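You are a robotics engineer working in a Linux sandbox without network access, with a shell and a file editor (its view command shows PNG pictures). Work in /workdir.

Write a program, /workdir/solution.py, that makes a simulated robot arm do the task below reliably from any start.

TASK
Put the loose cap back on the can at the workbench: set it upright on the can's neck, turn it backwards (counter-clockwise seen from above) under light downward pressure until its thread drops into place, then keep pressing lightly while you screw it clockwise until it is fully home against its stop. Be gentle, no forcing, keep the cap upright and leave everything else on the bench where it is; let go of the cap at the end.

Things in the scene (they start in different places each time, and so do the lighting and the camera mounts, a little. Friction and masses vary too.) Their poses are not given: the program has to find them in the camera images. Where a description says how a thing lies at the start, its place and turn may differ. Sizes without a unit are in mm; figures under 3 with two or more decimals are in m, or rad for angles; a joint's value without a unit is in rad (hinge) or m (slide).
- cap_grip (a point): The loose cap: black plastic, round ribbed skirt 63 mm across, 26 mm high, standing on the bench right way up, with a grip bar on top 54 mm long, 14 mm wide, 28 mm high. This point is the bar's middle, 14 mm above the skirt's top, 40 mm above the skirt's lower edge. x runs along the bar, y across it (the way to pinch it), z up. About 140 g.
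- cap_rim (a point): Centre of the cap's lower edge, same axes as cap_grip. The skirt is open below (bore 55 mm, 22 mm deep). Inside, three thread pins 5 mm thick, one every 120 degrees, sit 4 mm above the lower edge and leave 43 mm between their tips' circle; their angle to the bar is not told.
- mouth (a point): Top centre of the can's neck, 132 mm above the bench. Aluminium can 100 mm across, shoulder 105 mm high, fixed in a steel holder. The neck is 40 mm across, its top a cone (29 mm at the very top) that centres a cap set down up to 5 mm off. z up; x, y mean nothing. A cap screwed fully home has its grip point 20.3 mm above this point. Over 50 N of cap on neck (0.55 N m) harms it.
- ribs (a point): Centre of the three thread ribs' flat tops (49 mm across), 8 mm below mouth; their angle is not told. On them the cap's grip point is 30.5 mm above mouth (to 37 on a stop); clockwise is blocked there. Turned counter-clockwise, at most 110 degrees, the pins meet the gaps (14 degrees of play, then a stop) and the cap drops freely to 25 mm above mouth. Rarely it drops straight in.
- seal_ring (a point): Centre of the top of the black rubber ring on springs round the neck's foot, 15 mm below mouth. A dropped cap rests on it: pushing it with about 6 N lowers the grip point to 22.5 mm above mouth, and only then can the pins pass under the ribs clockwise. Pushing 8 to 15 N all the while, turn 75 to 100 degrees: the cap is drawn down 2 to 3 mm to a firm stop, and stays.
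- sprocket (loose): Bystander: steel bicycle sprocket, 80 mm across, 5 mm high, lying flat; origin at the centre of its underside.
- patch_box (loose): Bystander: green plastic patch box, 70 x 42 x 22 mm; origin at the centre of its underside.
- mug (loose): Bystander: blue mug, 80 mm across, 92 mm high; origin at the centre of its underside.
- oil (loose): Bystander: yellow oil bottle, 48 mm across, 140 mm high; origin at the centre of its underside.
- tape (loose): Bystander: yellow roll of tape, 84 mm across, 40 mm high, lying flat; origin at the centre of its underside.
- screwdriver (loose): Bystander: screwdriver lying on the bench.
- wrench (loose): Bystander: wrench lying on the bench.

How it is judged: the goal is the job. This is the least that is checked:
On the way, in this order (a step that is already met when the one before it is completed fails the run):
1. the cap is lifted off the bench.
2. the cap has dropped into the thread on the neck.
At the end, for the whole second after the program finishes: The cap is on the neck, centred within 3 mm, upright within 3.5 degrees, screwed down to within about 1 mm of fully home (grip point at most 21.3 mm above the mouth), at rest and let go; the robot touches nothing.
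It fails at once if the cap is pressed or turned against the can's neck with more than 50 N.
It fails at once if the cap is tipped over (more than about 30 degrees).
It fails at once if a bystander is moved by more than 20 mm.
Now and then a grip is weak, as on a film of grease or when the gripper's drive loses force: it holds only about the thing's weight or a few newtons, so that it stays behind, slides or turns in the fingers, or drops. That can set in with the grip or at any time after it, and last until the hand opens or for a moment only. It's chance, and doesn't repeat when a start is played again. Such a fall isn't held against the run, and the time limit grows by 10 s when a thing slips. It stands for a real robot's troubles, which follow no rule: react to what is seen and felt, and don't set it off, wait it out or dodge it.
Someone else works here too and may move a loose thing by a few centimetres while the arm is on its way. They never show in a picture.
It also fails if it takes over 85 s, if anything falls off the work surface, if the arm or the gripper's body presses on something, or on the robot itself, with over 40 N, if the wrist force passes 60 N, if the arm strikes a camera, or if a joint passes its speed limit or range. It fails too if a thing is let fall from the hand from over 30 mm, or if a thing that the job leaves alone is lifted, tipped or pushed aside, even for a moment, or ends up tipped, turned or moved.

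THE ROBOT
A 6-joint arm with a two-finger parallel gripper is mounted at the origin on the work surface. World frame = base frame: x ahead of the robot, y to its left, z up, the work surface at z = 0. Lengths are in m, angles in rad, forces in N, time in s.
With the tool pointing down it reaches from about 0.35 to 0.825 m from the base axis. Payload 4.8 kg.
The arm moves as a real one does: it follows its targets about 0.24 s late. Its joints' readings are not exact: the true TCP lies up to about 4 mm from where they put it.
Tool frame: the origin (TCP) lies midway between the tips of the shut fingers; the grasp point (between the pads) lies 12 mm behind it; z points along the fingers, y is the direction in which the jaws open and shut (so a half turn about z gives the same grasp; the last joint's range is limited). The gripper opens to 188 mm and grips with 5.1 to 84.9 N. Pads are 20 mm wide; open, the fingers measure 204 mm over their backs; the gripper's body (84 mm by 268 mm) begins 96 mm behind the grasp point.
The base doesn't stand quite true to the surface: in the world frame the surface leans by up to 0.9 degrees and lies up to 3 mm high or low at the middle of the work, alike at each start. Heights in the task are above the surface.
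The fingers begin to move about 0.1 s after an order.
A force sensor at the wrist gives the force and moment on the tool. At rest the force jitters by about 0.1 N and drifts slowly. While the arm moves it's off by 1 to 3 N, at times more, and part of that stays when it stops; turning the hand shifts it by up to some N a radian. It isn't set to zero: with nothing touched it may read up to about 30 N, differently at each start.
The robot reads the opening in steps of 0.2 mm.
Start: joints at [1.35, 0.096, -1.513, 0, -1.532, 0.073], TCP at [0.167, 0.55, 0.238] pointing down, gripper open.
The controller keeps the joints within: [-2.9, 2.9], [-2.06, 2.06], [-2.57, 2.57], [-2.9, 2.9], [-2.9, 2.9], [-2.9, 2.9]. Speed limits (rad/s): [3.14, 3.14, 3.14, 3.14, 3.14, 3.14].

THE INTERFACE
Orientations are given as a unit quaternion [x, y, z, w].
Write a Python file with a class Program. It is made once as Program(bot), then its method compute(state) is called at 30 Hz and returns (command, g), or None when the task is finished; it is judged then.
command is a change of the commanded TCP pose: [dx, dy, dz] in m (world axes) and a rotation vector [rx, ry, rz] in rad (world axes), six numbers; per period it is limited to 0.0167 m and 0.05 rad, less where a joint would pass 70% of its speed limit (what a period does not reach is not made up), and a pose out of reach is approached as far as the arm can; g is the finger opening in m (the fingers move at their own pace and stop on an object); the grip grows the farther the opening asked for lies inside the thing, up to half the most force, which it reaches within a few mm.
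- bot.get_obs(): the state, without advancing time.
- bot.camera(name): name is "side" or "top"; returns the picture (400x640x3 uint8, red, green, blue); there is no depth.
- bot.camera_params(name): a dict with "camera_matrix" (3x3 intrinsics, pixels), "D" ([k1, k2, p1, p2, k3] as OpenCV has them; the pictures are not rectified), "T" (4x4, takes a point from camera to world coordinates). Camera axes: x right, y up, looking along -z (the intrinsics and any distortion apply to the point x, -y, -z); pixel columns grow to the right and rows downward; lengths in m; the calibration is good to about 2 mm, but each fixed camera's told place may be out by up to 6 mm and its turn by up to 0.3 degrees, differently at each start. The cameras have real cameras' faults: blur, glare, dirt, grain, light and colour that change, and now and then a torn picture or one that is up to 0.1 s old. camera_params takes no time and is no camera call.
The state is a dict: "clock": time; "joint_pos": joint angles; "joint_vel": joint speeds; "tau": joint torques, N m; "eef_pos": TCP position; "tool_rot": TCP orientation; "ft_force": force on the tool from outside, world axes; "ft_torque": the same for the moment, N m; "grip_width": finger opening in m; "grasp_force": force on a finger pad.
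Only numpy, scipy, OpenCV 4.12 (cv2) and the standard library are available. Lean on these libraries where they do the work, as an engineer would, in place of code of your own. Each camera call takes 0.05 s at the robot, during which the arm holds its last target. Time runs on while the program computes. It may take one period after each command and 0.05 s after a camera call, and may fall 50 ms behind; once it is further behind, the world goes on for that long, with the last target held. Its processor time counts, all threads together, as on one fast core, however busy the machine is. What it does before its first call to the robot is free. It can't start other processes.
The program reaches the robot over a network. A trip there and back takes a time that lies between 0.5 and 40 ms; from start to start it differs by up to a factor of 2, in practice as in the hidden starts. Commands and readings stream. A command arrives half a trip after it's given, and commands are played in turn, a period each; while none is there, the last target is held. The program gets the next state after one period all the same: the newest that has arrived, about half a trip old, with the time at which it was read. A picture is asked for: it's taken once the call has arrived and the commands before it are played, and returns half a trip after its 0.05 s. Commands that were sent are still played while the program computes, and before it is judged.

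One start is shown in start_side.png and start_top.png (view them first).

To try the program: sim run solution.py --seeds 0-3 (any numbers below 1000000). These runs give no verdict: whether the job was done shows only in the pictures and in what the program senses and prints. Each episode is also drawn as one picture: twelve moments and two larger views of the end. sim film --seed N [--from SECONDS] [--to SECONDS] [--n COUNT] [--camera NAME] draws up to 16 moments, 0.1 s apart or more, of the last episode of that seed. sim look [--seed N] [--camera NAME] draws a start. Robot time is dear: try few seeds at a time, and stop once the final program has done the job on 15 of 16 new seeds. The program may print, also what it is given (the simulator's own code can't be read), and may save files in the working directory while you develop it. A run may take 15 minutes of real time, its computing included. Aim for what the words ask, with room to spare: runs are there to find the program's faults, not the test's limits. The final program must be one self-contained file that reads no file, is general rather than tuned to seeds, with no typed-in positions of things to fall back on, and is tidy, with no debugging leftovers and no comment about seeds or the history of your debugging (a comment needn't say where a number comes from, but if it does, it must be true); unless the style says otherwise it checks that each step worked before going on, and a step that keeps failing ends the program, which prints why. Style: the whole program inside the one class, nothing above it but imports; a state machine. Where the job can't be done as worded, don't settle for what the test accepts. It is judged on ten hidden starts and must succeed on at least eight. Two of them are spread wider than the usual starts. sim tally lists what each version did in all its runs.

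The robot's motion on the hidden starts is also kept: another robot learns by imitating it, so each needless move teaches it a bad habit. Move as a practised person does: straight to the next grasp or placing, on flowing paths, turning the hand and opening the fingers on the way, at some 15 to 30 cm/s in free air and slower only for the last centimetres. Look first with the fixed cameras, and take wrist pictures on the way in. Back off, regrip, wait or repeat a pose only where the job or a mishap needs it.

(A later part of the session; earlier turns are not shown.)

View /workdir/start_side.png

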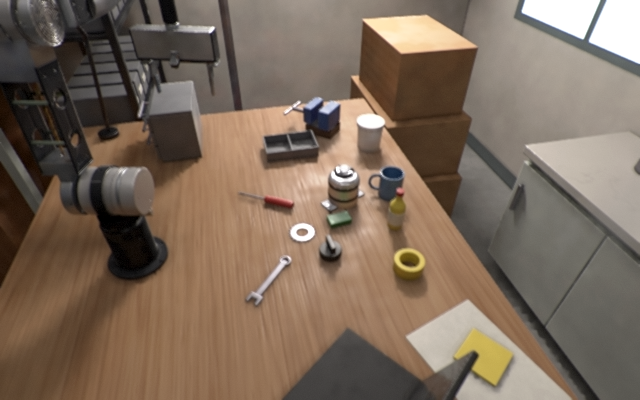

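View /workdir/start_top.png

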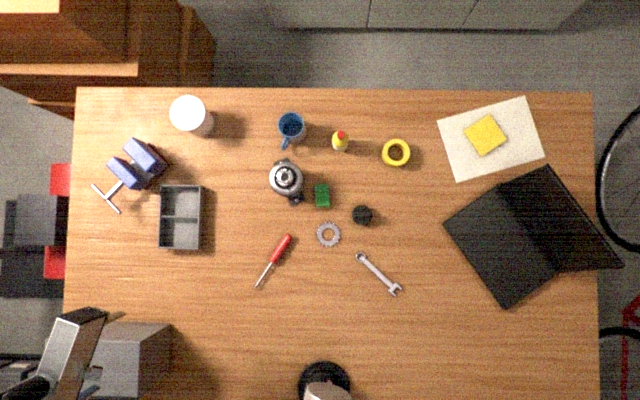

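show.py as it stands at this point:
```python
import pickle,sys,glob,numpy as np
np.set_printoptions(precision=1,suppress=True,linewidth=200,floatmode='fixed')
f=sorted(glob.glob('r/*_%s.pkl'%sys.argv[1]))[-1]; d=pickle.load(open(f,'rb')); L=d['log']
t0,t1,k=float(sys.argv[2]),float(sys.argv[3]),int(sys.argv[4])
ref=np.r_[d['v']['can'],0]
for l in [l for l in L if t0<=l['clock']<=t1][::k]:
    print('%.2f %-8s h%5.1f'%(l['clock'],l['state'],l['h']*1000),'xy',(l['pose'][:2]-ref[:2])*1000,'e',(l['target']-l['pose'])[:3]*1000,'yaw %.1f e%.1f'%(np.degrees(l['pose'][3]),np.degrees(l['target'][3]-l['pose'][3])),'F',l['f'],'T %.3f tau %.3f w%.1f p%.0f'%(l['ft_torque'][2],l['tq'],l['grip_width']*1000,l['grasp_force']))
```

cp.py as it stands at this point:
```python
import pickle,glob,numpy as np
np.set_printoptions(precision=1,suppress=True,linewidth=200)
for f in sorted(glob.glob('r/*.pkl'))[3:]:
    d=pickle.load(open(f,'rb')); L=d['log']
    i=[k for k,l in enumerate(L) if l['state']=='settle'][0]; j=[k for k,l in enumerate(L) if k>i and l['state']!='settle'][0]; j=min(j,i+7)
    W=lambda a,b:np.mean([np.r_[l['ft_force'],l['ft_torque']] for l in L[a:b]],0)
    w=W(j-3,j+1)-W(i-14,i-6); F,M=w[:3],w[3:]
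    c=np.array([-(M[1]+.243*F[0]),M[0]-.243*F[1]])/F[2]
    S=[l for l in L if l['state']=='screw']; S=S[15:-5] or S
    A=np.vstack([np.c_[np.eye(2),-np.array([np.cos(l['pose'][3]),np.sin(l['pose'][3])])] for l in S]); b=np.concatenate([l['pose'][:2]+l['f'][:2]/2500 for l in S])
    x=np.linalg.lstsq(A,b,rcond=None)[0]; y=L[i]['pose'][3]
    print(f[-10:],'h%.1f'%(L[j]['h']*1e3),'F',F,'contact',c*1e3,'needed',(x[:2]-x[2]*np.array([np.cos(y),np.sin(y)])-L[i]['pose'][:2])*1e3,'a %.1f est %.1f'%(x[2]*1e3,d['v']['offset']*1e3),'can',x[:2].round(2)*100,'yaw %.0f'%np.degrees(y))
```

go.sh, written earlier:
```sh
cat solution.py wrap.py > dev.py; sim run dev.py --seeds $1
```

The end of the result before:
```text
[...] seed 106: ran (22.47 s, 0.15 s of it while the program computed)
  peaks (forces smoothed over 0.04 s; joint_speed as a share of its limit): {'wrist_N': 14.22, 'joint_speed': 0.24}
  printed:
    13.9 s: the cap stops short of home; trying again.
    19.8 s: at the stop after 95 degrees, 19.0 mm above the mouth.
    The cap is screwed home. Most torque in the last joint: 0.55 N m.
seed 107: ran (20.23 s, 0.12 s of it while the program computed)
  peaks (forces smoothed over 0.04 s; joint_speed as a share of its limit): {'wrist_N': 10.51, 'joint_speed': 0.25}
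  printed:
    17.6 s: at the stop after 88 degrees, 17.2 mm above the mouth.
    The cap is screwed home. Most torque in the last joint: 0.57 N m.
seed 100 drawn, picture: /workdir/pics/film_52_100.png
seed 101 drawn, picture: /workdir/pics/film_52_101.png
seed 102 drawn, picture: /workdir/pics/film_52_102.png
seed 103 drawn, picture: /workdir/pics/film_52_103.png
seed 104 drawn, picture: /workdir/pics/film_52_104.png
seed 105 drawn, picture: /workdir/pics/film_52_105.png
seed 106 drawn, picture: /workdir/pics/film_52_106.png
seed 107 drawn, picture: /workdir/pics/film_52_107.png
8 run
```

```bash
cd /workdir; sh go.sh 103-104 | grep -v drawn; sh go.sh 106 | grep -v drawn
```

```text
seed 103: ran (22.52 s, 0.17 s of it while the program computed)
  peaks (forces smoothed over 0.04 s; joint_speed as a share of its limit): {'wrist_N': 11.52, 'joint_speed': 0.3}; upsets: ['cap was moved 18 mm at 2.4 s']
  printed:
    check 3.1 False 0.30 0.93; 3.1 s: the cap has moved by 19 mm.
    hand close [-3.1 12.6] 0.81 yaw -51
    hand carry [-3.6 11.7] 0.69 yaw -51
    10.6 s: the cap is blocked backwards; trying again.
    19.9 s: at the stop after 102 degrees, 18.7 mm above the mouth.
    The cap is screwed home. Most torque in the last joint: 0.49 N m.
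    tau -0.39..0.49  Fscrew 7.6..13.7 Fz -4.0..13.7 Flat 4.7 minpinch 42
    3883 look@0.0(h0.0 y73) approach@0.6(h0.0 y73) close@4.6(h0.0 y-51) carry@5.0(h-94.6 y-51) lower@6.8(h61.9 y-51) settle@8.2(h37.5 y-51) centre@8.4(h37.1 y-51) settle@9.3(h35.8 y-50) unscrew@9.9(h35.0 y-51) settle@10.2(h34.8 y-50) unscrew@10.4(h34.7 y-50) let_go@10.7(h34.6 y-50) feel@10.9(h32.8 y-49) regrip@12.8(h21.4 y-50) settle@13.2(h22.5 y-50) load@13.2(h22.5 y-50) screw@13.5(h21.2 y-50) release@19.9(h18.7 y-152) leave@20.4(h21.9 y-152) a=11.4
seed 104: ran (23.94 s, 0.12 s of it while the program computed)
  peaks (forces smoothed over 0.04 s; joint_speed as a share of its limit): {'wrist_N': 13.48, 'joint_speed': 0.21}
  printed:
    check 4.2 True 0.99 0.99; hand close [-6.   4.4] 0.64 yaw -25
    hand carry [-7.3  1.4] 0.41 yaw -17
    11.7 s: the cap is blocked backwards; trying again.
    13.8 s: the cap is blocked backwards; trying again.
    15.4 s: the cap is blocked backwards; trying again.
    16.5 s: the cap is blocked backwards; trying again.
    18.4 s: no firm grip on the neck; trying again.
    19.4 s: no firm grip on the neck; trying again.
    20.5 s: no firm grip on the neck; trying again.
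    21.6 s: no firm grip on the neck; trying again.
    Giving up: no firm grip on the neck, 5 times.
    3232 look@0.0(h0.0 y73) approach@0.5(h0.0 y73) close@5.0(h0.0 y-25) carry@5.4(h-87.0 y-25) lower@8.5(h63.0 y-17) settle@10.1(h35.6 y-17) unscrew@10.3(h35.0 y-16) settle@10.7(h33.7 y-13) unscrew@11.0(h32.0 y-12) settle@11.4(h31.9 y-10) unscrew@11.6(h31.9 y-10) let_go@11.8(h31.9 y-10) feel@12.1(h30.2 y-10) regrip@13.1(h29.0 y-10) settle@13.4(h30.7 y-10) unscrew@13.6(h30.7 y-10) let_go@13.8(h30.7 y-10) feel@14.1(h30.8 y-9) regrip@14.7(h30.8 y-9) settle@15.0(h31.0 y-10) unscrew@15.2(h31.1 y-10) let_go@15.4(h31.0 y-10) feel@15.7(h29.8 y-9) regrip@15.9(h29.2 y-9) settle@16.2(h30.1 y-10) unscrew@16.4(h30.3 y-10) let_go@16.6(h30.3 y-9) feel@16.9(h29.6 y-9) regrip@17.6(h30.5 y-10) let_go@18.4(h30.5 y-10) feel@18.5(h30.5 y-10) regrip@18.6(h30.3 y-10) let_go@19.5(h30.4 y-10) feel@19.5(h30.4 y-10) regrip@19.7(h30.3 y-9) let_go@20.5(h30.3 y-10) feel@20.6(h30.3 y-10) regrip@20.8(h30.2 y-9) let_go@21.6(h30.2 y-9) feel@21.7(h30.2 y-9) regrip@21.8(h30.1 y-9) a=-0.6
2 run
seed 106: ran (20.69 s, 0.13 s of it while the program computed)
  peaks (forces smoothed over 0.04 s; joint_speed as a share of its limit): {'wrist_N': 12.89, 'joint_speed': 0.24}
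  printed:
    check 3.2 True 0.99 0.99; hand close [-3.4 -1.2] 0.69 yaw -67
    hand carry [-2.1 -1.7] 0.43 yaw -65
    18.0 s: at the stop after 96 degrees, 19.0 mm above the mouth.
    The cap is screwed home. Most torque in the last joint: 0.55 N m.
    tau -0.27..0.55  Fscrew 8.0..14.1 Fz -1.1..14.7 Flat 5.1 minpinch 42
    1598 look@0.0(h0.0 y73) approach@0.5(h0.0 y73) close@4.1(h0.0 y-67) carry@4.5(h-97.3 y-67) lower@7.2(h61.8 y-65) settle@8.5(h38.2 y-65) centre@8.7(h38.0 y-65) settle@9.8(h35.2 y-65) load@11.7(h26.4 y-65) screw@12.4(h21.8 y-65) release@18.0(h19.1 y-162) leave@18.6(h19.2 y-161) a=-4.5
1 run
```

```bash
cd /workdir; python3 show.py 3232 9.9 19 3; python3 show.py 3883 8 11.2 3; sim film --seed 104 --from 10 --to 19 --n 8 --camera side; python3 cp.py | tail -3
```

View /workdir/pics/film_52_104.png

```text
9.90 lower    h 36.2 xy [-7.9  3.8] e [-0.1  0.0 -2.9] yaw -16.6 e-0.1 F [ 0.5 -0.3  0.5] T 0.250 tau 0.146 w13.7 p42
10.00 lower    h 35.8 xy [-7.5  3.9] e [-0.5 -0.1 -3.6] yaw -16.7 e-0.0 F [ 0.3 -0.4  2.8] T 0.266 tau 0.103 w13.7 p42
10.10 settle   h 35.5 xy [-7.2  3.9] e [-0.8 -0.1 -2.0] yaw -16.7 e-0.0 F [ 0.4 -0.6  5.7] T 0.218 tau -0.031 w13.7 p42
10.20 settle   h 35.1 xy [-6.9  3.8] e [-1.1 -0.0 -1.7] yaw -16.6 e-0.1 F [ 1.6 -0.8  6.7] T 0.261 tau -0.157 w13.7 p42
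10.30 unscrew  h 35.0 xy [-6.8  3.8] e [-1.1 -0.2 -1.5] yaw -16.3 e0.3 F [ 2.3 -1.3  7.3] T 0.275 tau -0.174 w13.7 p42
10.40 unscrew  h 34.8 xy [-6.5  3.9] e [-1.2 -0.6 -1.3] yaw -16.2 e1.8 F [ 3.5 -1.0  6.1] T 0.327 tau -0.085 w13.7 p42
10.50 unscrew  h 34.6 xy [-6.4  4.0] e [-1.1 -0.9 -1.1] yaw -15.8 e3.2 F [ 4.0 -0.2  6.6] T 0.255 tau -0.149 w13.7 p42
10.60 unscrew  h 34.5 xy [-6.2  3.9] e [-0.9 -1.0 -1.0] yaw -15.1 e4.2 F [4.9 0.1 6.2] T 0.230 tau -0.192 w13.7 p42
10.70 unscrew  h 33.9 xy [-5.7  4.1] e [-0.8 -1.0 -0.8] yaw -13.7 e1.9 F [6.9 0.7 3.7] T 0.167 tau -0.291 w13.7 p42
10.80 settle   h 33.3 xy [-5.3  4.4] e [-0.5 -1.2 -1.0] yaw -12.3 e0.5 F [7.9 1.0 2.1] T 0.111 tau -0.332 w13.7 p42
10.90 settle   h 32.5 xy [-5.2  4.7] e [ 0.1 -1.4 -0.9] yaw -11.9 e0.1 F [8.0 1.5 2.1] T 0.123 tau -0.345 w13.7 p42
11.00 settle   h 32.0 xy [-5.1  4.8] e [ 0.6 -1.3 -0.6] yaw -11.8 e0.0 F [7.9 2.0 6.3] T 0.128 tau -0.316 w13.7 p42
11.10 unscrew  h 31.9 xy [-5.0  4.8] e [ 0.9 -1.3  0.2] yaw -11.8 e1.3 F [ 6.3  1.8 11.2] T 0.152 tau -0.294 w13.7 p42
11.20 unscrew  h 31.9 xy [-4.8  4.9] e [ 0.9 -1.6  1.1] yaw -11.6 e2.8 F [ 4.2  0.9 13.1] T 0.140 tau -0.280 w13.7 p42
11.30 unscrew  h 31.9 xy [-4.5  5.1] e [ 0.7 -2.1  1.7] yaw -10.8 e3.7 F [ 3.4  0.1 13.1] T 0.114 tau -0.306 w13.7 p42
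11.40 settle   h 31.9 xy [-4.5  5.2] e [ 0.8 -1.7  1.9] yaw -9.8 e-0.7 F [ 3.2  1.0 11.2] T -0.127 tau -0.596 w13.7 p43
11.50 settle   h 31.9 xy [-4.4  5.2] e [ 0.9 -1.6  1.8] yaw -9.5 e-1.0 F [ 3.2  0.7 10.3] T -0.124 tau -0.238 w13.7 p43
11.60 unscrew  h 31.9 xy [-4.4  5.2] e [ 1.0 -1.7  1.8] yaw -9.8 e-0.0 F [3.2 0.7 9.5] T 0.003 tau -0.042 w13.7 p42
11.70 unscrew  h 31.9 xy [-4.4  5.2] e [ 1.2 -1.9  1.9] yaw -10.0 e1.9 F [3.2 0.5 9.3] T 0.036 tau -0.036 w13.7 p42
11.80 let_go   h 31.9 xy [-4.4  5.2] e [-0.0 -0.0  3.0] yaw -9.8 e-0.1 F [2.9 0.7 9.2] T -0.070 tau -0.540 w13.7 p43
11.90 let_go   h 31.5 xy [-5.1  5.1] e [0.7 0.1 3.4] yaw -9.2 e-0.7 F [2.1 0.6 5.9] T 0.244 tau -0.125 w15.6 p0
12.00 let_go   h 30.7 xy [-7.5  3.8] e [3.1 1.4 4.2] yaw -9.6 e-0.3 F [-0.5 -0.2  2.0] T 0.243 tau 0.150 w34.2 p0
12.10 feel     h 30.6 xy [-7.9  4.1] e [3.5 1.1 3.7] yaw -9.7 e-0.2 F [-0.5 -0.1  1.2] T 0.237 tau 0.135 w42.8 p0
12.20 feel     h 31.9 xy [-6.9  4.7] e [2.5 0.4 1.4] yaw -9.7 e-0.2 F [0.0 0.1 1.3] T 0.242 tau 0.145 w43.9 p0
12.30 feel     h 32.4 xy [-6.4  5.0] e [ 2.0  0.2 -0.1] yaw -9.7 e-0.2 F [ 0.6 -0.0  1.3] T 0.239 tau 0.138 w43.9 p0
12.40 feel     h 32.3 xy [-6.1  5.1] e [ 1.6  0.1 -1.1] yaw -9.7 e-0.2 F [ 0.3 -0.6  1.6] T 0.244 tau 0.133 w44.1 p0
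12.50 feel     h 32.4 xy [-5.2  5.5] e [ 0.8 -0.3 -2.1] yaw -9.7 e-0.2 F [ 0.3 -0.1  1.6] T 0.240 tau 0.139 w44.1 p0
12.60 feel     h 32.4 xy [-4.3  5.5] e [-0.1 -0.3 -3.2] yaw -9.8 e-0.1 F [0.1 0.0 1.5] T 0.231 tau 0.146 w44.1 p0
12.70 feel     h 32.4 xy [-3.6  5.7] e [-0.9 -0.5 -4.1] yaw -9.8 e-0.1 F [0.1 0.2 1.3] T 0.237 tau 0.144 w44.1 p0
12.80 feel     h 32.3 xy [-2.9  5.9] e [-1.5 -0.7 -5.1] yaw -9.8 e-0.1 F [0.3 0.5 1.6] T 0.249 tau 0.143 w44.1 p0
12.90 feel     h 31.0 xy [-3.2  5.7] e [-1.2 -0.5 -4.7] yaw -9.8 e-0.1 F [0.3 0.4 1.2] T 0.247 tau 0.157 w44.1 p0
13.00 feel     h 29.4 xy [-3.6  5.5] e [-0.8 -0.3 -4.1] yaw -9.8 e-0.1 F [0.5 0.1 2.4] T 0.235 tau 0.151 w44.1 p1
13.10 regrip   h 29.0 xy [-3.6  5.5] e [-0.8 -0.3 -0.9] yaw -9.8 e-0.1 F [-0.1  0.4  6.4] T 0.238 tau 0.138 w44.1 p3
13.20 regrip   h 28.9 xy [-3.5  5.8] e [-1.0 -0.6 -0.8] yaw -9.8 e-0.1 F [-0.3  1.4  8.9] T 0.253 tau 0.120 w42.2 p4
13.30 regrip   h 29.2 xy [-2.4  9.1] e [-2.1 -3.9 -1.1] yaw -9.7 e-0.2 F [2.5 3.1 9.4] T 0.023 tau -0.041 w23.6 p6
13.40 settle   h 30.7 xy [-3.1  5.6] e [-1.3 -0.4 -1.0] yaw -9.9 e0.0 F [ 0.5 -0.3  8.6] T 0.185 tau -0.080 w13.9 p43
13.50 settle   h 30.8 xy [-3.1  5.6] e [-1.3 -0.4 -1.0] yaw -9.9 e-0.0 F [ 0.9 -1.1  9.8] T 0.157 tau -0.076 w13.9 p43
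13.60 unscrew  h 30.7 xy [-3.1  5.5] e [-1.3 -0.4 -0.8] yaw -9.9 e0.3 F [ 0.2 -0.3 10.2] T 0.156 tau -0.083 w13.9 p43
13.70 unscrew  h 30.7 xy [-3.1  5.5] e [-1.3 -0.5 -0.6] yaw -10.0 e2.3 F [ 0.1  0.2 10.3] T 0.158 tau -0.209 w13.9 p43
13.80 let_go   h 30.7 xy [-3.1  5.5] e [0.0 0.0 3.0] yaw -9.6 e0.0 F [ 0.1  0.4 10.4] T -0.022 tau -0.458 w13.9 p44
13.90 let_go   h 30.7 xy [-3.2  5.5] e [ 0.0 -0.0  3.0] yaw -9.2 e-0.5 F [ 0.4  0.7 10.6] T -0.143 tau -0.608 w13.9 p44
14.00 let_go   h 30.7 xy [-2.6  7.4] e [-0.5 -1.9  3.0] yaw -9.0 e-0.7 F [0.9 0.6 7.0] T 0.257 tau 0.150 w27.0 p2
14.10 feel     h 30.8 xy [-3.6  9.6] e [ 0.4 -4.0  2.6] yaw -8.8 e-0.9 F [2.6 2.4 4.3] T 0.256 tau 0.148 w41.6 p1
14.20 feel     h 31.0 xy [-5.3  9.7] e [ 2.1 -4.2  1.4] yaw -8.7 e-0.9 F [1.0 1.5 2.6] T 0.248 tau 0.152 w43.7 p0
14.30 feel     h 31.1 xy [-5.1  7.7] e [ 2.0 -2.1  0.3] yaw -9.1 e-0.6 F [-0.0  0.3  2.5] T 0.233 tau 0.130 w43.9 p0
14.40 feel     h 31.1 xy [-4.6  6.7] e [ 1.5 -1.1 -0.7] yaw -9.3 e-0.4 F [0.1 0.5 1.9] T 0.239 tau 0.147 w44.1 p0
14.50 feel     h 31.1 xy [-4.4  6.2] e [ 1.2 -0.7 -1.7] yaw -9.4 e-0.3 F [-0.1  0.9  2.6] T 0.253 tau 0.156 w44.1 p1
14.60 feel     h 30.9 xy [-4.3  6.2] e [ 1.2 -0.7 -2.6] yaw -9.4 e-0.2 F [-0.4  1.4  3.3] T 0.266 tau 0.164 w44.1 p1
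14.70 feel     h 30.8 xy [-4.3  6.2] e [ 1.2 -0.6 -1.0] yaw -9.5 e-0.2 F [-1.2  2.0  4.2] T 0.265 tau 0.168 w44.1 p2
14.80 regrip   h 30.8 xy [-4.3  6.2] e [ 1.1 -0.7 -1.0] yaw -9.5 e-0.2 F [-1.3  2.2  5.1] T 0.278 tau 0.174 w44.1 p2
14.90 regrip   h 31.0 xy [-1.6  7.6] e [-1.6 -2.0 -1.1] yaw -9.5 e-0.1 F [-0.1  3.4  6.6] T 0.263 tau 0.157 w30.8 p3
15.00 regrip   h 31.0 xy [-1.5  4.5] e [-1.6  1.1 -1.2] yaw -10.0 e0.4 F [-0.3  1.0  5.3] T 0.244 tau -0.133 w13.9 p44
15.10 settle   h 31.1 xy [-1.4  4.4] e [-1.8  1.2 -1.4] yaw -10.0 e0.3 F [ 0.4 -0.2  6.2] T 0.187 tau -0.212 w13.9 p43
15.20 settle   h 31.1 xy [-1.4  4.4] e [-1.8  1.3 -1.5] yaw -9.9 e0.2 F [0.0 0.8 5.7] T 0.142 tau -0.268 w13.9 p44
15.30 unscrew  h 31.0 xy [-1.4  4.4] e [-1.8  1.2 -1.5] yaw -9.8 e1.5 F [-0.0  0.8  7.5] T 0.118 tau -0.292 w13.9 p44
15.40 let_go   h 31.0 xy [-1.4  4.4] e [0.0 0.0 0.0] yaw -9.6 e0.0 F [0.0 1.0 8.0] T 0.076 tau -0.363 w13.9 p44
15.50 let_go   h 31.0 xy [-1.4  4.4] e [-0.0 -0.0  0.0] yaw -9.3 e-0.3 F [0.1 0.7 8.2] T 0.050 tau -0.383 w13.9 p44
15.60 let_go   h 30.7 xy [-2.1 -0.1] e [0.7 4.6 0.3] yaw -8.9 e-0.8 F [-0.0 -2.5 10.0] T 0.270 tau 0.140 w27.0 p4
15.70 feel     h 29.8 xy [-1.6 -2.2] e [0.3 6.6 0.9] yaw -9.3 e-0.3 F [ 0.2 -2.6  8.6] T 0.277 tau 0.173 w41.6 p3
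15.80 feel     h 29.3 xy [-1.8 -2.4] e [0.4 6.8 0.3] yaw -9.4 e-0.3 F [-0.9 -2.3  7.3] T 0.272 tau 0.181 w43.7 p3
15.90 regrip   h 29.2 xy [-1.8 -2.4] e [0.5 6.8 0.5] yaw -9.4 e-0.2 F [-1.2 -1.8  8.1] T 0.272 tau 0.181 w43.9 p3
16.00 regrip   h 29.4 xy [-1.6 -3.7] e [0.2 8.1 0.3] yaw -10.0 e0.4 F [-2.3 -2.5 11.4] T 0.054 tau 0.007 w37.8 p30
16.10 regrip   h 30.1 xy [0.4 3.3] e [-1.8  1.1 -0.4] yaw -9.6 e0.0 F [-0.5  6.2 13.5] T 0.247 tau 0.002 w16.0 p10
16.20 settle   h 30.1 xy [0.5 4.0] e [-1.9  0.8  0.1] yaw -9.8 e0.2 F [ 0.3  5.9 13.2] T 0.093 tau -0.111 w13.9 p52
16.30 settle   h 30.2 xy [0.7 3.7] e [-1.9  1.1  0.9] yaw -9.7 e0.1 F [ 2.7  1.0 13.6] T 0.128 tau -0.091 w13.7 p52
16.40 unscrew  h 30.3 xy [0.8 3.7] e [-1.8  1.2  1.2] yaw -9.7 e0.8 F [ 1.8  1.2 11.8] T 0.129 tau -0.064 w13.7 p52
16.50 unscrew  h 30.3 xy [0.8 3.7] e [-1.8  1.2  1.2] yaw -9.7 e3.5 F [ 1.2  0.8 10.3] T 0.110 tau -0.296 w13.7 p52
16.60 let_go   h 30.3 xy [0.9 3.8] e [-0.0 -0.0  3.0] yaw -9.1 e-0.3 F [1.4 1.0 9.1] T -0.062 tau -0.506 w13.9 p52
16.70 let_go   h 30.4 xy [0.9 3.4] e [-0.1  0.4  2.9] yaw -8.7 e-0.7 F [ 1.7 -0.4  8.8] T 0.250 tau -0.133 w15.6 p4
16.80 let_go   h 30.5 xy [-0.4 -3.5] e [1.2 7.3 2.8] yaw -9.0 e-0.4 F [-0.4 -1.9  8.5] T 0.239 tau 0.152 w34.2 p3
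16.90 feel     h 29.4 xy [-1.2 -3.0] e [2.1 6.8 3.3] yaw -9.1 e-0.3 F [-0.8  0.0  4.2] T 0.241 tau 0.145 w42.8 p1
17.00 feel     h 29.6 xy [-0.9 -2.6] e [1.7 6.3 2.0] yaw -9.3 e-0.1 F [ 0.2 -0.4  2.2] T 0.248 tau 0.155 w43.9 p0
17.10 feel     h 30.3 xy [ 0.5 -2.3] e [0.3 6.1 0.4] yaw -9.4 e0.0 F [0.4 0.2 1.2] T 0.233 tau 0.155 w43.9 p0
17.20 feel     h 30.6 xy [ 1.2 -1.0] e [-0.3  4.7 -0.9] yaw -9.5 e0.1 F [0.4 0.1 1.9] T 0.247 tau 0.144 w44.1 p0
17.30 feel     h 30.7 xy [ 1.2 -0.3] e [-0.3  4.1 -2.0] yaw -9.4 e0.0 F [ 0.2 -2.3  2.9] T 0.238 tau 0.138 w44.1 p1
17.40 feel     h 30.8 xy [ 1.4 -0.1] e [-0.6  3.8 -3.1] yaw -9.8 e0.4 F [-0.7 -3.7  3.6] T 0.191 tau -0.008 w44.1 p2
17.50 feel     h 30.8 xy [1.8 0.1] e [-0.9  3.7 -4.1] yaw -9.7 e0.3 F [-2.4 -4.4  3.9] T 0.154 tau -0.225 w44.1 p3
17.60 regrip   h 30.4 xy [2.1 0.1] e [-1.3  3.6 -0.9] yaw -9.6 e0.2 F [-2.7 -5.5  5.0] T 0.154 tau -0.203 w44.1 p3
17.70 regrip   h 30.4 xy [ 2.3 -0.5] e [-1.5  4.3 -0.9] yaw -9.7 e0.3 F [-3.8 -8.5  5.8] T 0.130 tau -0.216 w41.1 p41
17.80 regrip   h 30.5 xy [ 2.3 -0.4] e [-1.5  4.2 -1.0] yaw -9.6 e0.2 F [-3.2 -8.4  6.4] T 0.143 tau -0.164 w40.9 p41
17.90 regrip   h 30.5 xy [ 2.3 -0.4] e [-1.4  4.2 -1.0] yaw -9.6 e0.2 F [-3.4 -8.5  6.7] T 0.156 tau -0.163 w40.9 p41
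18.00 regrip   h 30.5 xy [ 2.3 -0.4] e [-1.4  4.2 -1.0] yaw -9.6 e0.2 F [-3.5 -8.6  6.7] T 0.170 tau -0.157 w40.9 p41
18.10 regrip   h 30.5 xy [ 2.3 -0.4] e [-1.4  4.2 -1.0] yaw -9.6 e0.2 F [-3.4 -8.7  6.8] T 0.149 tau -0.168 w40.9 p41
18.20 regrip   h 30.5 xy [ 2.3 -0.4] e [-1.4  4.2 -1.0] yaw -9.6 e0.2 F [-3.5 -8.8  6.6] T 0.160 tau -0.159 w40.9 p41
18.30 regrip   h 30.5 xy [ 2.3 -0.4] e [-1.4  4.2 -1.0] yaw -9.6 e0.2 F [-3.3 -8.6  6.8] T 0.166 tau -0.162 w40.9 p41
18.40 let_go   h 30.5 xy [ 2.3 -0.4] e [0.0 0.0 0.0] yaw -9.6 e0.0 F [-3.4 -8.6  6.7] T 0.166 tau -0.150 w40.9 p41
18.50 feel     h 30.5 xy [ 2.3 -0.4] e [ 0.0  0.0 -0.7] yaw -9.6 e-0.0 F [-3.3 -8.7  6.9] T 0.159 tau -0.218 w40.9 p41
18.60 feel     h 30.4 xy [2.2 0.3] e [ 0.0 -0.7 -1.0] yaw -9.6 e-0.1 F [-2.4 -5.8  5.1] T 0.163 tau -0.198 w43.7 p3
18.70 regrip   h 30.4 xy [2.2 0.2] e [ 0.0 -0.6 -0.9] yaw -9.5 e-0.1 F [-2.2 -5.5  4.6] T 0.171 tau -0.200 w44.1 p3
18.80 regrip   h 30.4 xy [ 2.3 -0.7] e [-0.1  0.3 -1.0] yaw -9.6 e-0.1 F [-4.2 -8.4  6.4] T 0.123 tau -0.251 w40.7 p41
18.90 regrip   h 30.4 xy [ 2.3 -0.6] e [-0.0  0.2 -1.0] yaw -9.6 e-0.1 F [-3.6 -7.7  6.6] T 0.113 tau -0.261 w40.7 p41
19.00 regrip   h 30.4 xy [ 2.3 -0.7] e [-0.1  0.3 -1.0] yaw -9.6 e-0.1 F [-3.6 -7.9  6.1] T 0.121 tau -0.282 w40.7 p41
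8.02 lower    h 38.3 xy [-10.5  13.4] e [-0.0 -0.1 -2.8] yaw -50.6 e-0.1 F [-0.1  0.7 -0.1] T 0.107 tau 0.140 w13.7 p42
8.12 lower    h 37.7 xy [-10.5  13.4] e [ 0.0 -0.1 -3.3] yaw -50.6 e-0.1 F [-0.4  0.8  2.2] T 0.104 tau 0.138 w13.7 p42
8.22 settle   h 37.4 xy [-10.6  13.4] e [ 0.0 -0.1 -2.1] yaw -50.6 e-0.1 F [-0.2  1.5  5.6] T 0.107 tau 0.145 w13.7 p42
8.32 settle   h 37.2 xy [-10.6  13.5] e [ 0.0 -0.1 -1.9] yaw -50.6 e-0.1 F [-0.3  1.5  7.6] T 0.100 tau 0.158 w13.7 p42
8.42 centre   h 37.1 xy [-10.6  13.5] e [-0.2 -0.6 -1.7] yaw -50.6 e-0.1 F [-0.3  1.6  8.2] T 0.097 tau 0.162 w13.7 p42
8.52 centre   h 37.0 xy [-10.6  13.5] e [-0.5 -1.5 -1.5] yaw -50.6 e-0.1 F [-0.3  1.6  8.6] T 0.095 tau 0.126 w13.7 p42
8.62 centre   h 37.0 xy [-10.6  13.5] e [-0.7 -2.3 -1.4] yaw -50.6 e-0.1 F [-0.3  1.6  8.7] T 0.106 tau -0.007 w13.7 p42
8.72 centre   h 37.0 xy [-10.6  13.5] e [-1.0 -3.2 -1.3] yaw -50.5 e-0.1 F [-0.4  1.6  8.7] T 0.102 tau -0.148 w13.7 p42
8.82 centre   h 36.9 xy [-10.7  13.5] e [-1.3 -4.0 -1.0] yaw -50.5 e-0.2 F [-0.3  1.9  9.1] T 0.106 tau -0.141 w13.7 p42
8.92 centre   h 36.9 xy [-10.7  13.5] e [-1.5 -4.9 -0.8] yaw -50.4 e-0.3 F [-0.6  1.7  9.4] T 0.103 tau -0.143 w13.7 p42
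9.02 centre   h 36.9 xy [-10.7  13.5] e [-1.8 -5.8 -0.5] yaw -50.3 e-0.4 F [-0.4  1.7  9.9] T 0.090 tau -0.146 w13.7 p42
9.12 centre   h 36.8 xy [-10.8  13.5] e [-2.0 -6.6 -0.2] yaw -50.2 e-0.5 F [-0.3  1.8  9.9] T 0.096 tau -0.142 w13.7 p42
9.22 centre   h 36.8 xy [-10.8  13.0] e [-2.3 -7.0  0.0] yaw -50.1 e-0.5 F [0.1 3.2 9.6] T 0.114 tau -0.140 w13.7 p42
9.32 centre   h 35.9 xy [-10.9  12.0] e [-0.7 -1.9  1.0] yaw -50.1 e-0.5 F [-0.2  2.4  6.7] T 0.147 tau -0.115 w13.7 p42
9.42 settle   h 35.8 xy [-10.8  10.7] e [-0.8 -0.4  0.5] yaw -50.2 e-0.5 F [-0.6  2.1  4.1] T 0.087 tau -0.040 w13.7 p42
9.52 settle   h 34.9 xy [-11.4   8.9] e [-0.2  1.3  0.2] yaw -50.5 e-0.2 F [-0.0  0.9  0.7] T 0.110 tau 0.122 w13.7 p42
9.62 settle   h 35.1 xy [-11.3   8.6] e [-0.3  1.7 -0.6] yaw -50.8 e0.1 F [0.6 1.1 2.0] T 0.074 tau 0.132 w13.7 p42
9.72 settle   h 35.1 xy [-11.2   8.4] e [-0.4  1.9 -1.2] yaw -51.0 e0.4 F [1.4 0.9 2.4] T 0.066 tau -0.146 w13.7 p42
9.82 settle   h 35.1 xy [-11.2   8.4] e [-0.3  1.9 -1.4] yaw -51.0 e0.3 F [1.5 0.7 3.5] T 0.068 tau -0.186 w13.7 p42
9.92 settle   h 35.0 xy [-11.3   8.3] e [-0.1  2.0 -1.3] yaw -50.9 e0.2 F [2.4 0.6 4.8] T 0.065 tau -0.197 w13.7 p42
10.02 unscrew  h 34.9 xy [-11.3   8.3] e [-0.1  1.8 -1.2] yaw -50.9 e1.5 F [3.0 0.7 5.5] T 0.050 tau -0.217 w13.7 p42
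10.12 unscrew  h 34.8 xy [-11.3   8.3] e [-0.3  1.5 -1.2] yaw -50.7 e3.0 F [2.8 0.6 6.4] T -0.018 tau -0.288 w13.7 p42
10.22 settle   h 34.7 xy [-11.4   8.0] e [ 0.4  2.4 -1.0] yaw -49.9 e-0.5 F [2.4 0.4 7.6] T -0.086 tau -0.370 w13.7 p42
10.32 settle   h 34.6 xy [-11.4   7.7] e [ 0.6  2.7 -0.9] yaw -49.7 e-0.7 F [3.2 0.2 6.7] T 0.119 tau 0.158 w13.7 p42
10.42 settle   h 34.6 xy [-11.3   8.0] e [ 0.7  2.3 -1.1] yaw -50.1 e-0.4 F [ 3.2 -1.1  5.7] T -0.054 tau 0.019 w13.7 p42
10.52 unscrew  h 34.7 xy [-11.3   8.2] e [ 0.5  1.8 -1.1] yaw -50.3 e1.0 F [ 2.1 -1.6  6.3] T -0.059 tau 0.029 w13.7 p42
10.62 unscrew  h 34.6 xy [-11.2   8.3] e [ 0.6  1.9 -1.0] yaw -50.2 e0.0 F [ 1.0 -0.8  9.3] T -0.098 tau -0.393 w13.7 p42
10.72 let_go   h 34.6 xy [-11.3   8.1] e [0.0 0.2 3.0] yaw -49.7 e-0.4 F [ 1.1 -1.3  9.6] T -0.097 tau -0.409 w13.7 p42
10.82 let_go   h 32.8 xy [-13.2  10.2] e [ 1.9 -1.9  4.8] yaw -49.3 e-0.8 F [-1.0 -1.3  1.2] T 0.097 tau 0.029 w20.5 p0
10.92 let_go   h 33.2 xy [-15.1  11.4] e [ 3.9 -3.1  4.3] yaw -49.4 e-0.7 F [-0.0  2.0  2.6] T 0.098 tau 0.140 w39.2 p0
11.02 feel     h 33.7 xy [-14.8  11.0] e [ 3.6 -2.7  2.9] yaw -49.5 e-0.6 F [-0.2  0.5  2.4] T 0.085 tau 0.140 w43.5 p0
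11.12 feel     h 34.2 xy [-13.9  10.6] e [ 2.6 -2.3  1.4] yaw -49.7 e-0.4 F [-0.2  1.0  1.3] T 0.096 tau 0.146 w43.9 p0
picture: /workdir/pics/part_1_104.png
7_3931.pkl h37.1 F [0.5 0.4 7.5] contact [-21.6  11.2] needed [-3.7  2. ] a -0.1 est -2.2 can [ 53. -21.] yaw 1
3_3777.pkl h37.6 F [-0.9  0.2  7.6] contact [29.1  5.3] needed [ 5.4 -0.2] a -1.4 est 1.2 can [65. 25.] yaw 44
3_9192.pkl h30.3 F [-0.5  1.1  8.6] contact [-11.3  -1.7] needed [-0.8 -0.3] a 7.2 est 6.6 can [ 61. -24.] yaw 1
Traceback (most recent call last):
  File "/workdir/cp.py", line 10, in <module>
    A=np.vstack([np.c_[np.eye(2),-np.array([np.cos(l['pose'][3]),np.sin(l['pose'][3])])] for l in S]); b=np.concatenate([l['pose'][:2]+l['f'][:2]/2500 for l in S])
ValueError: need at least one array to concatenate
```

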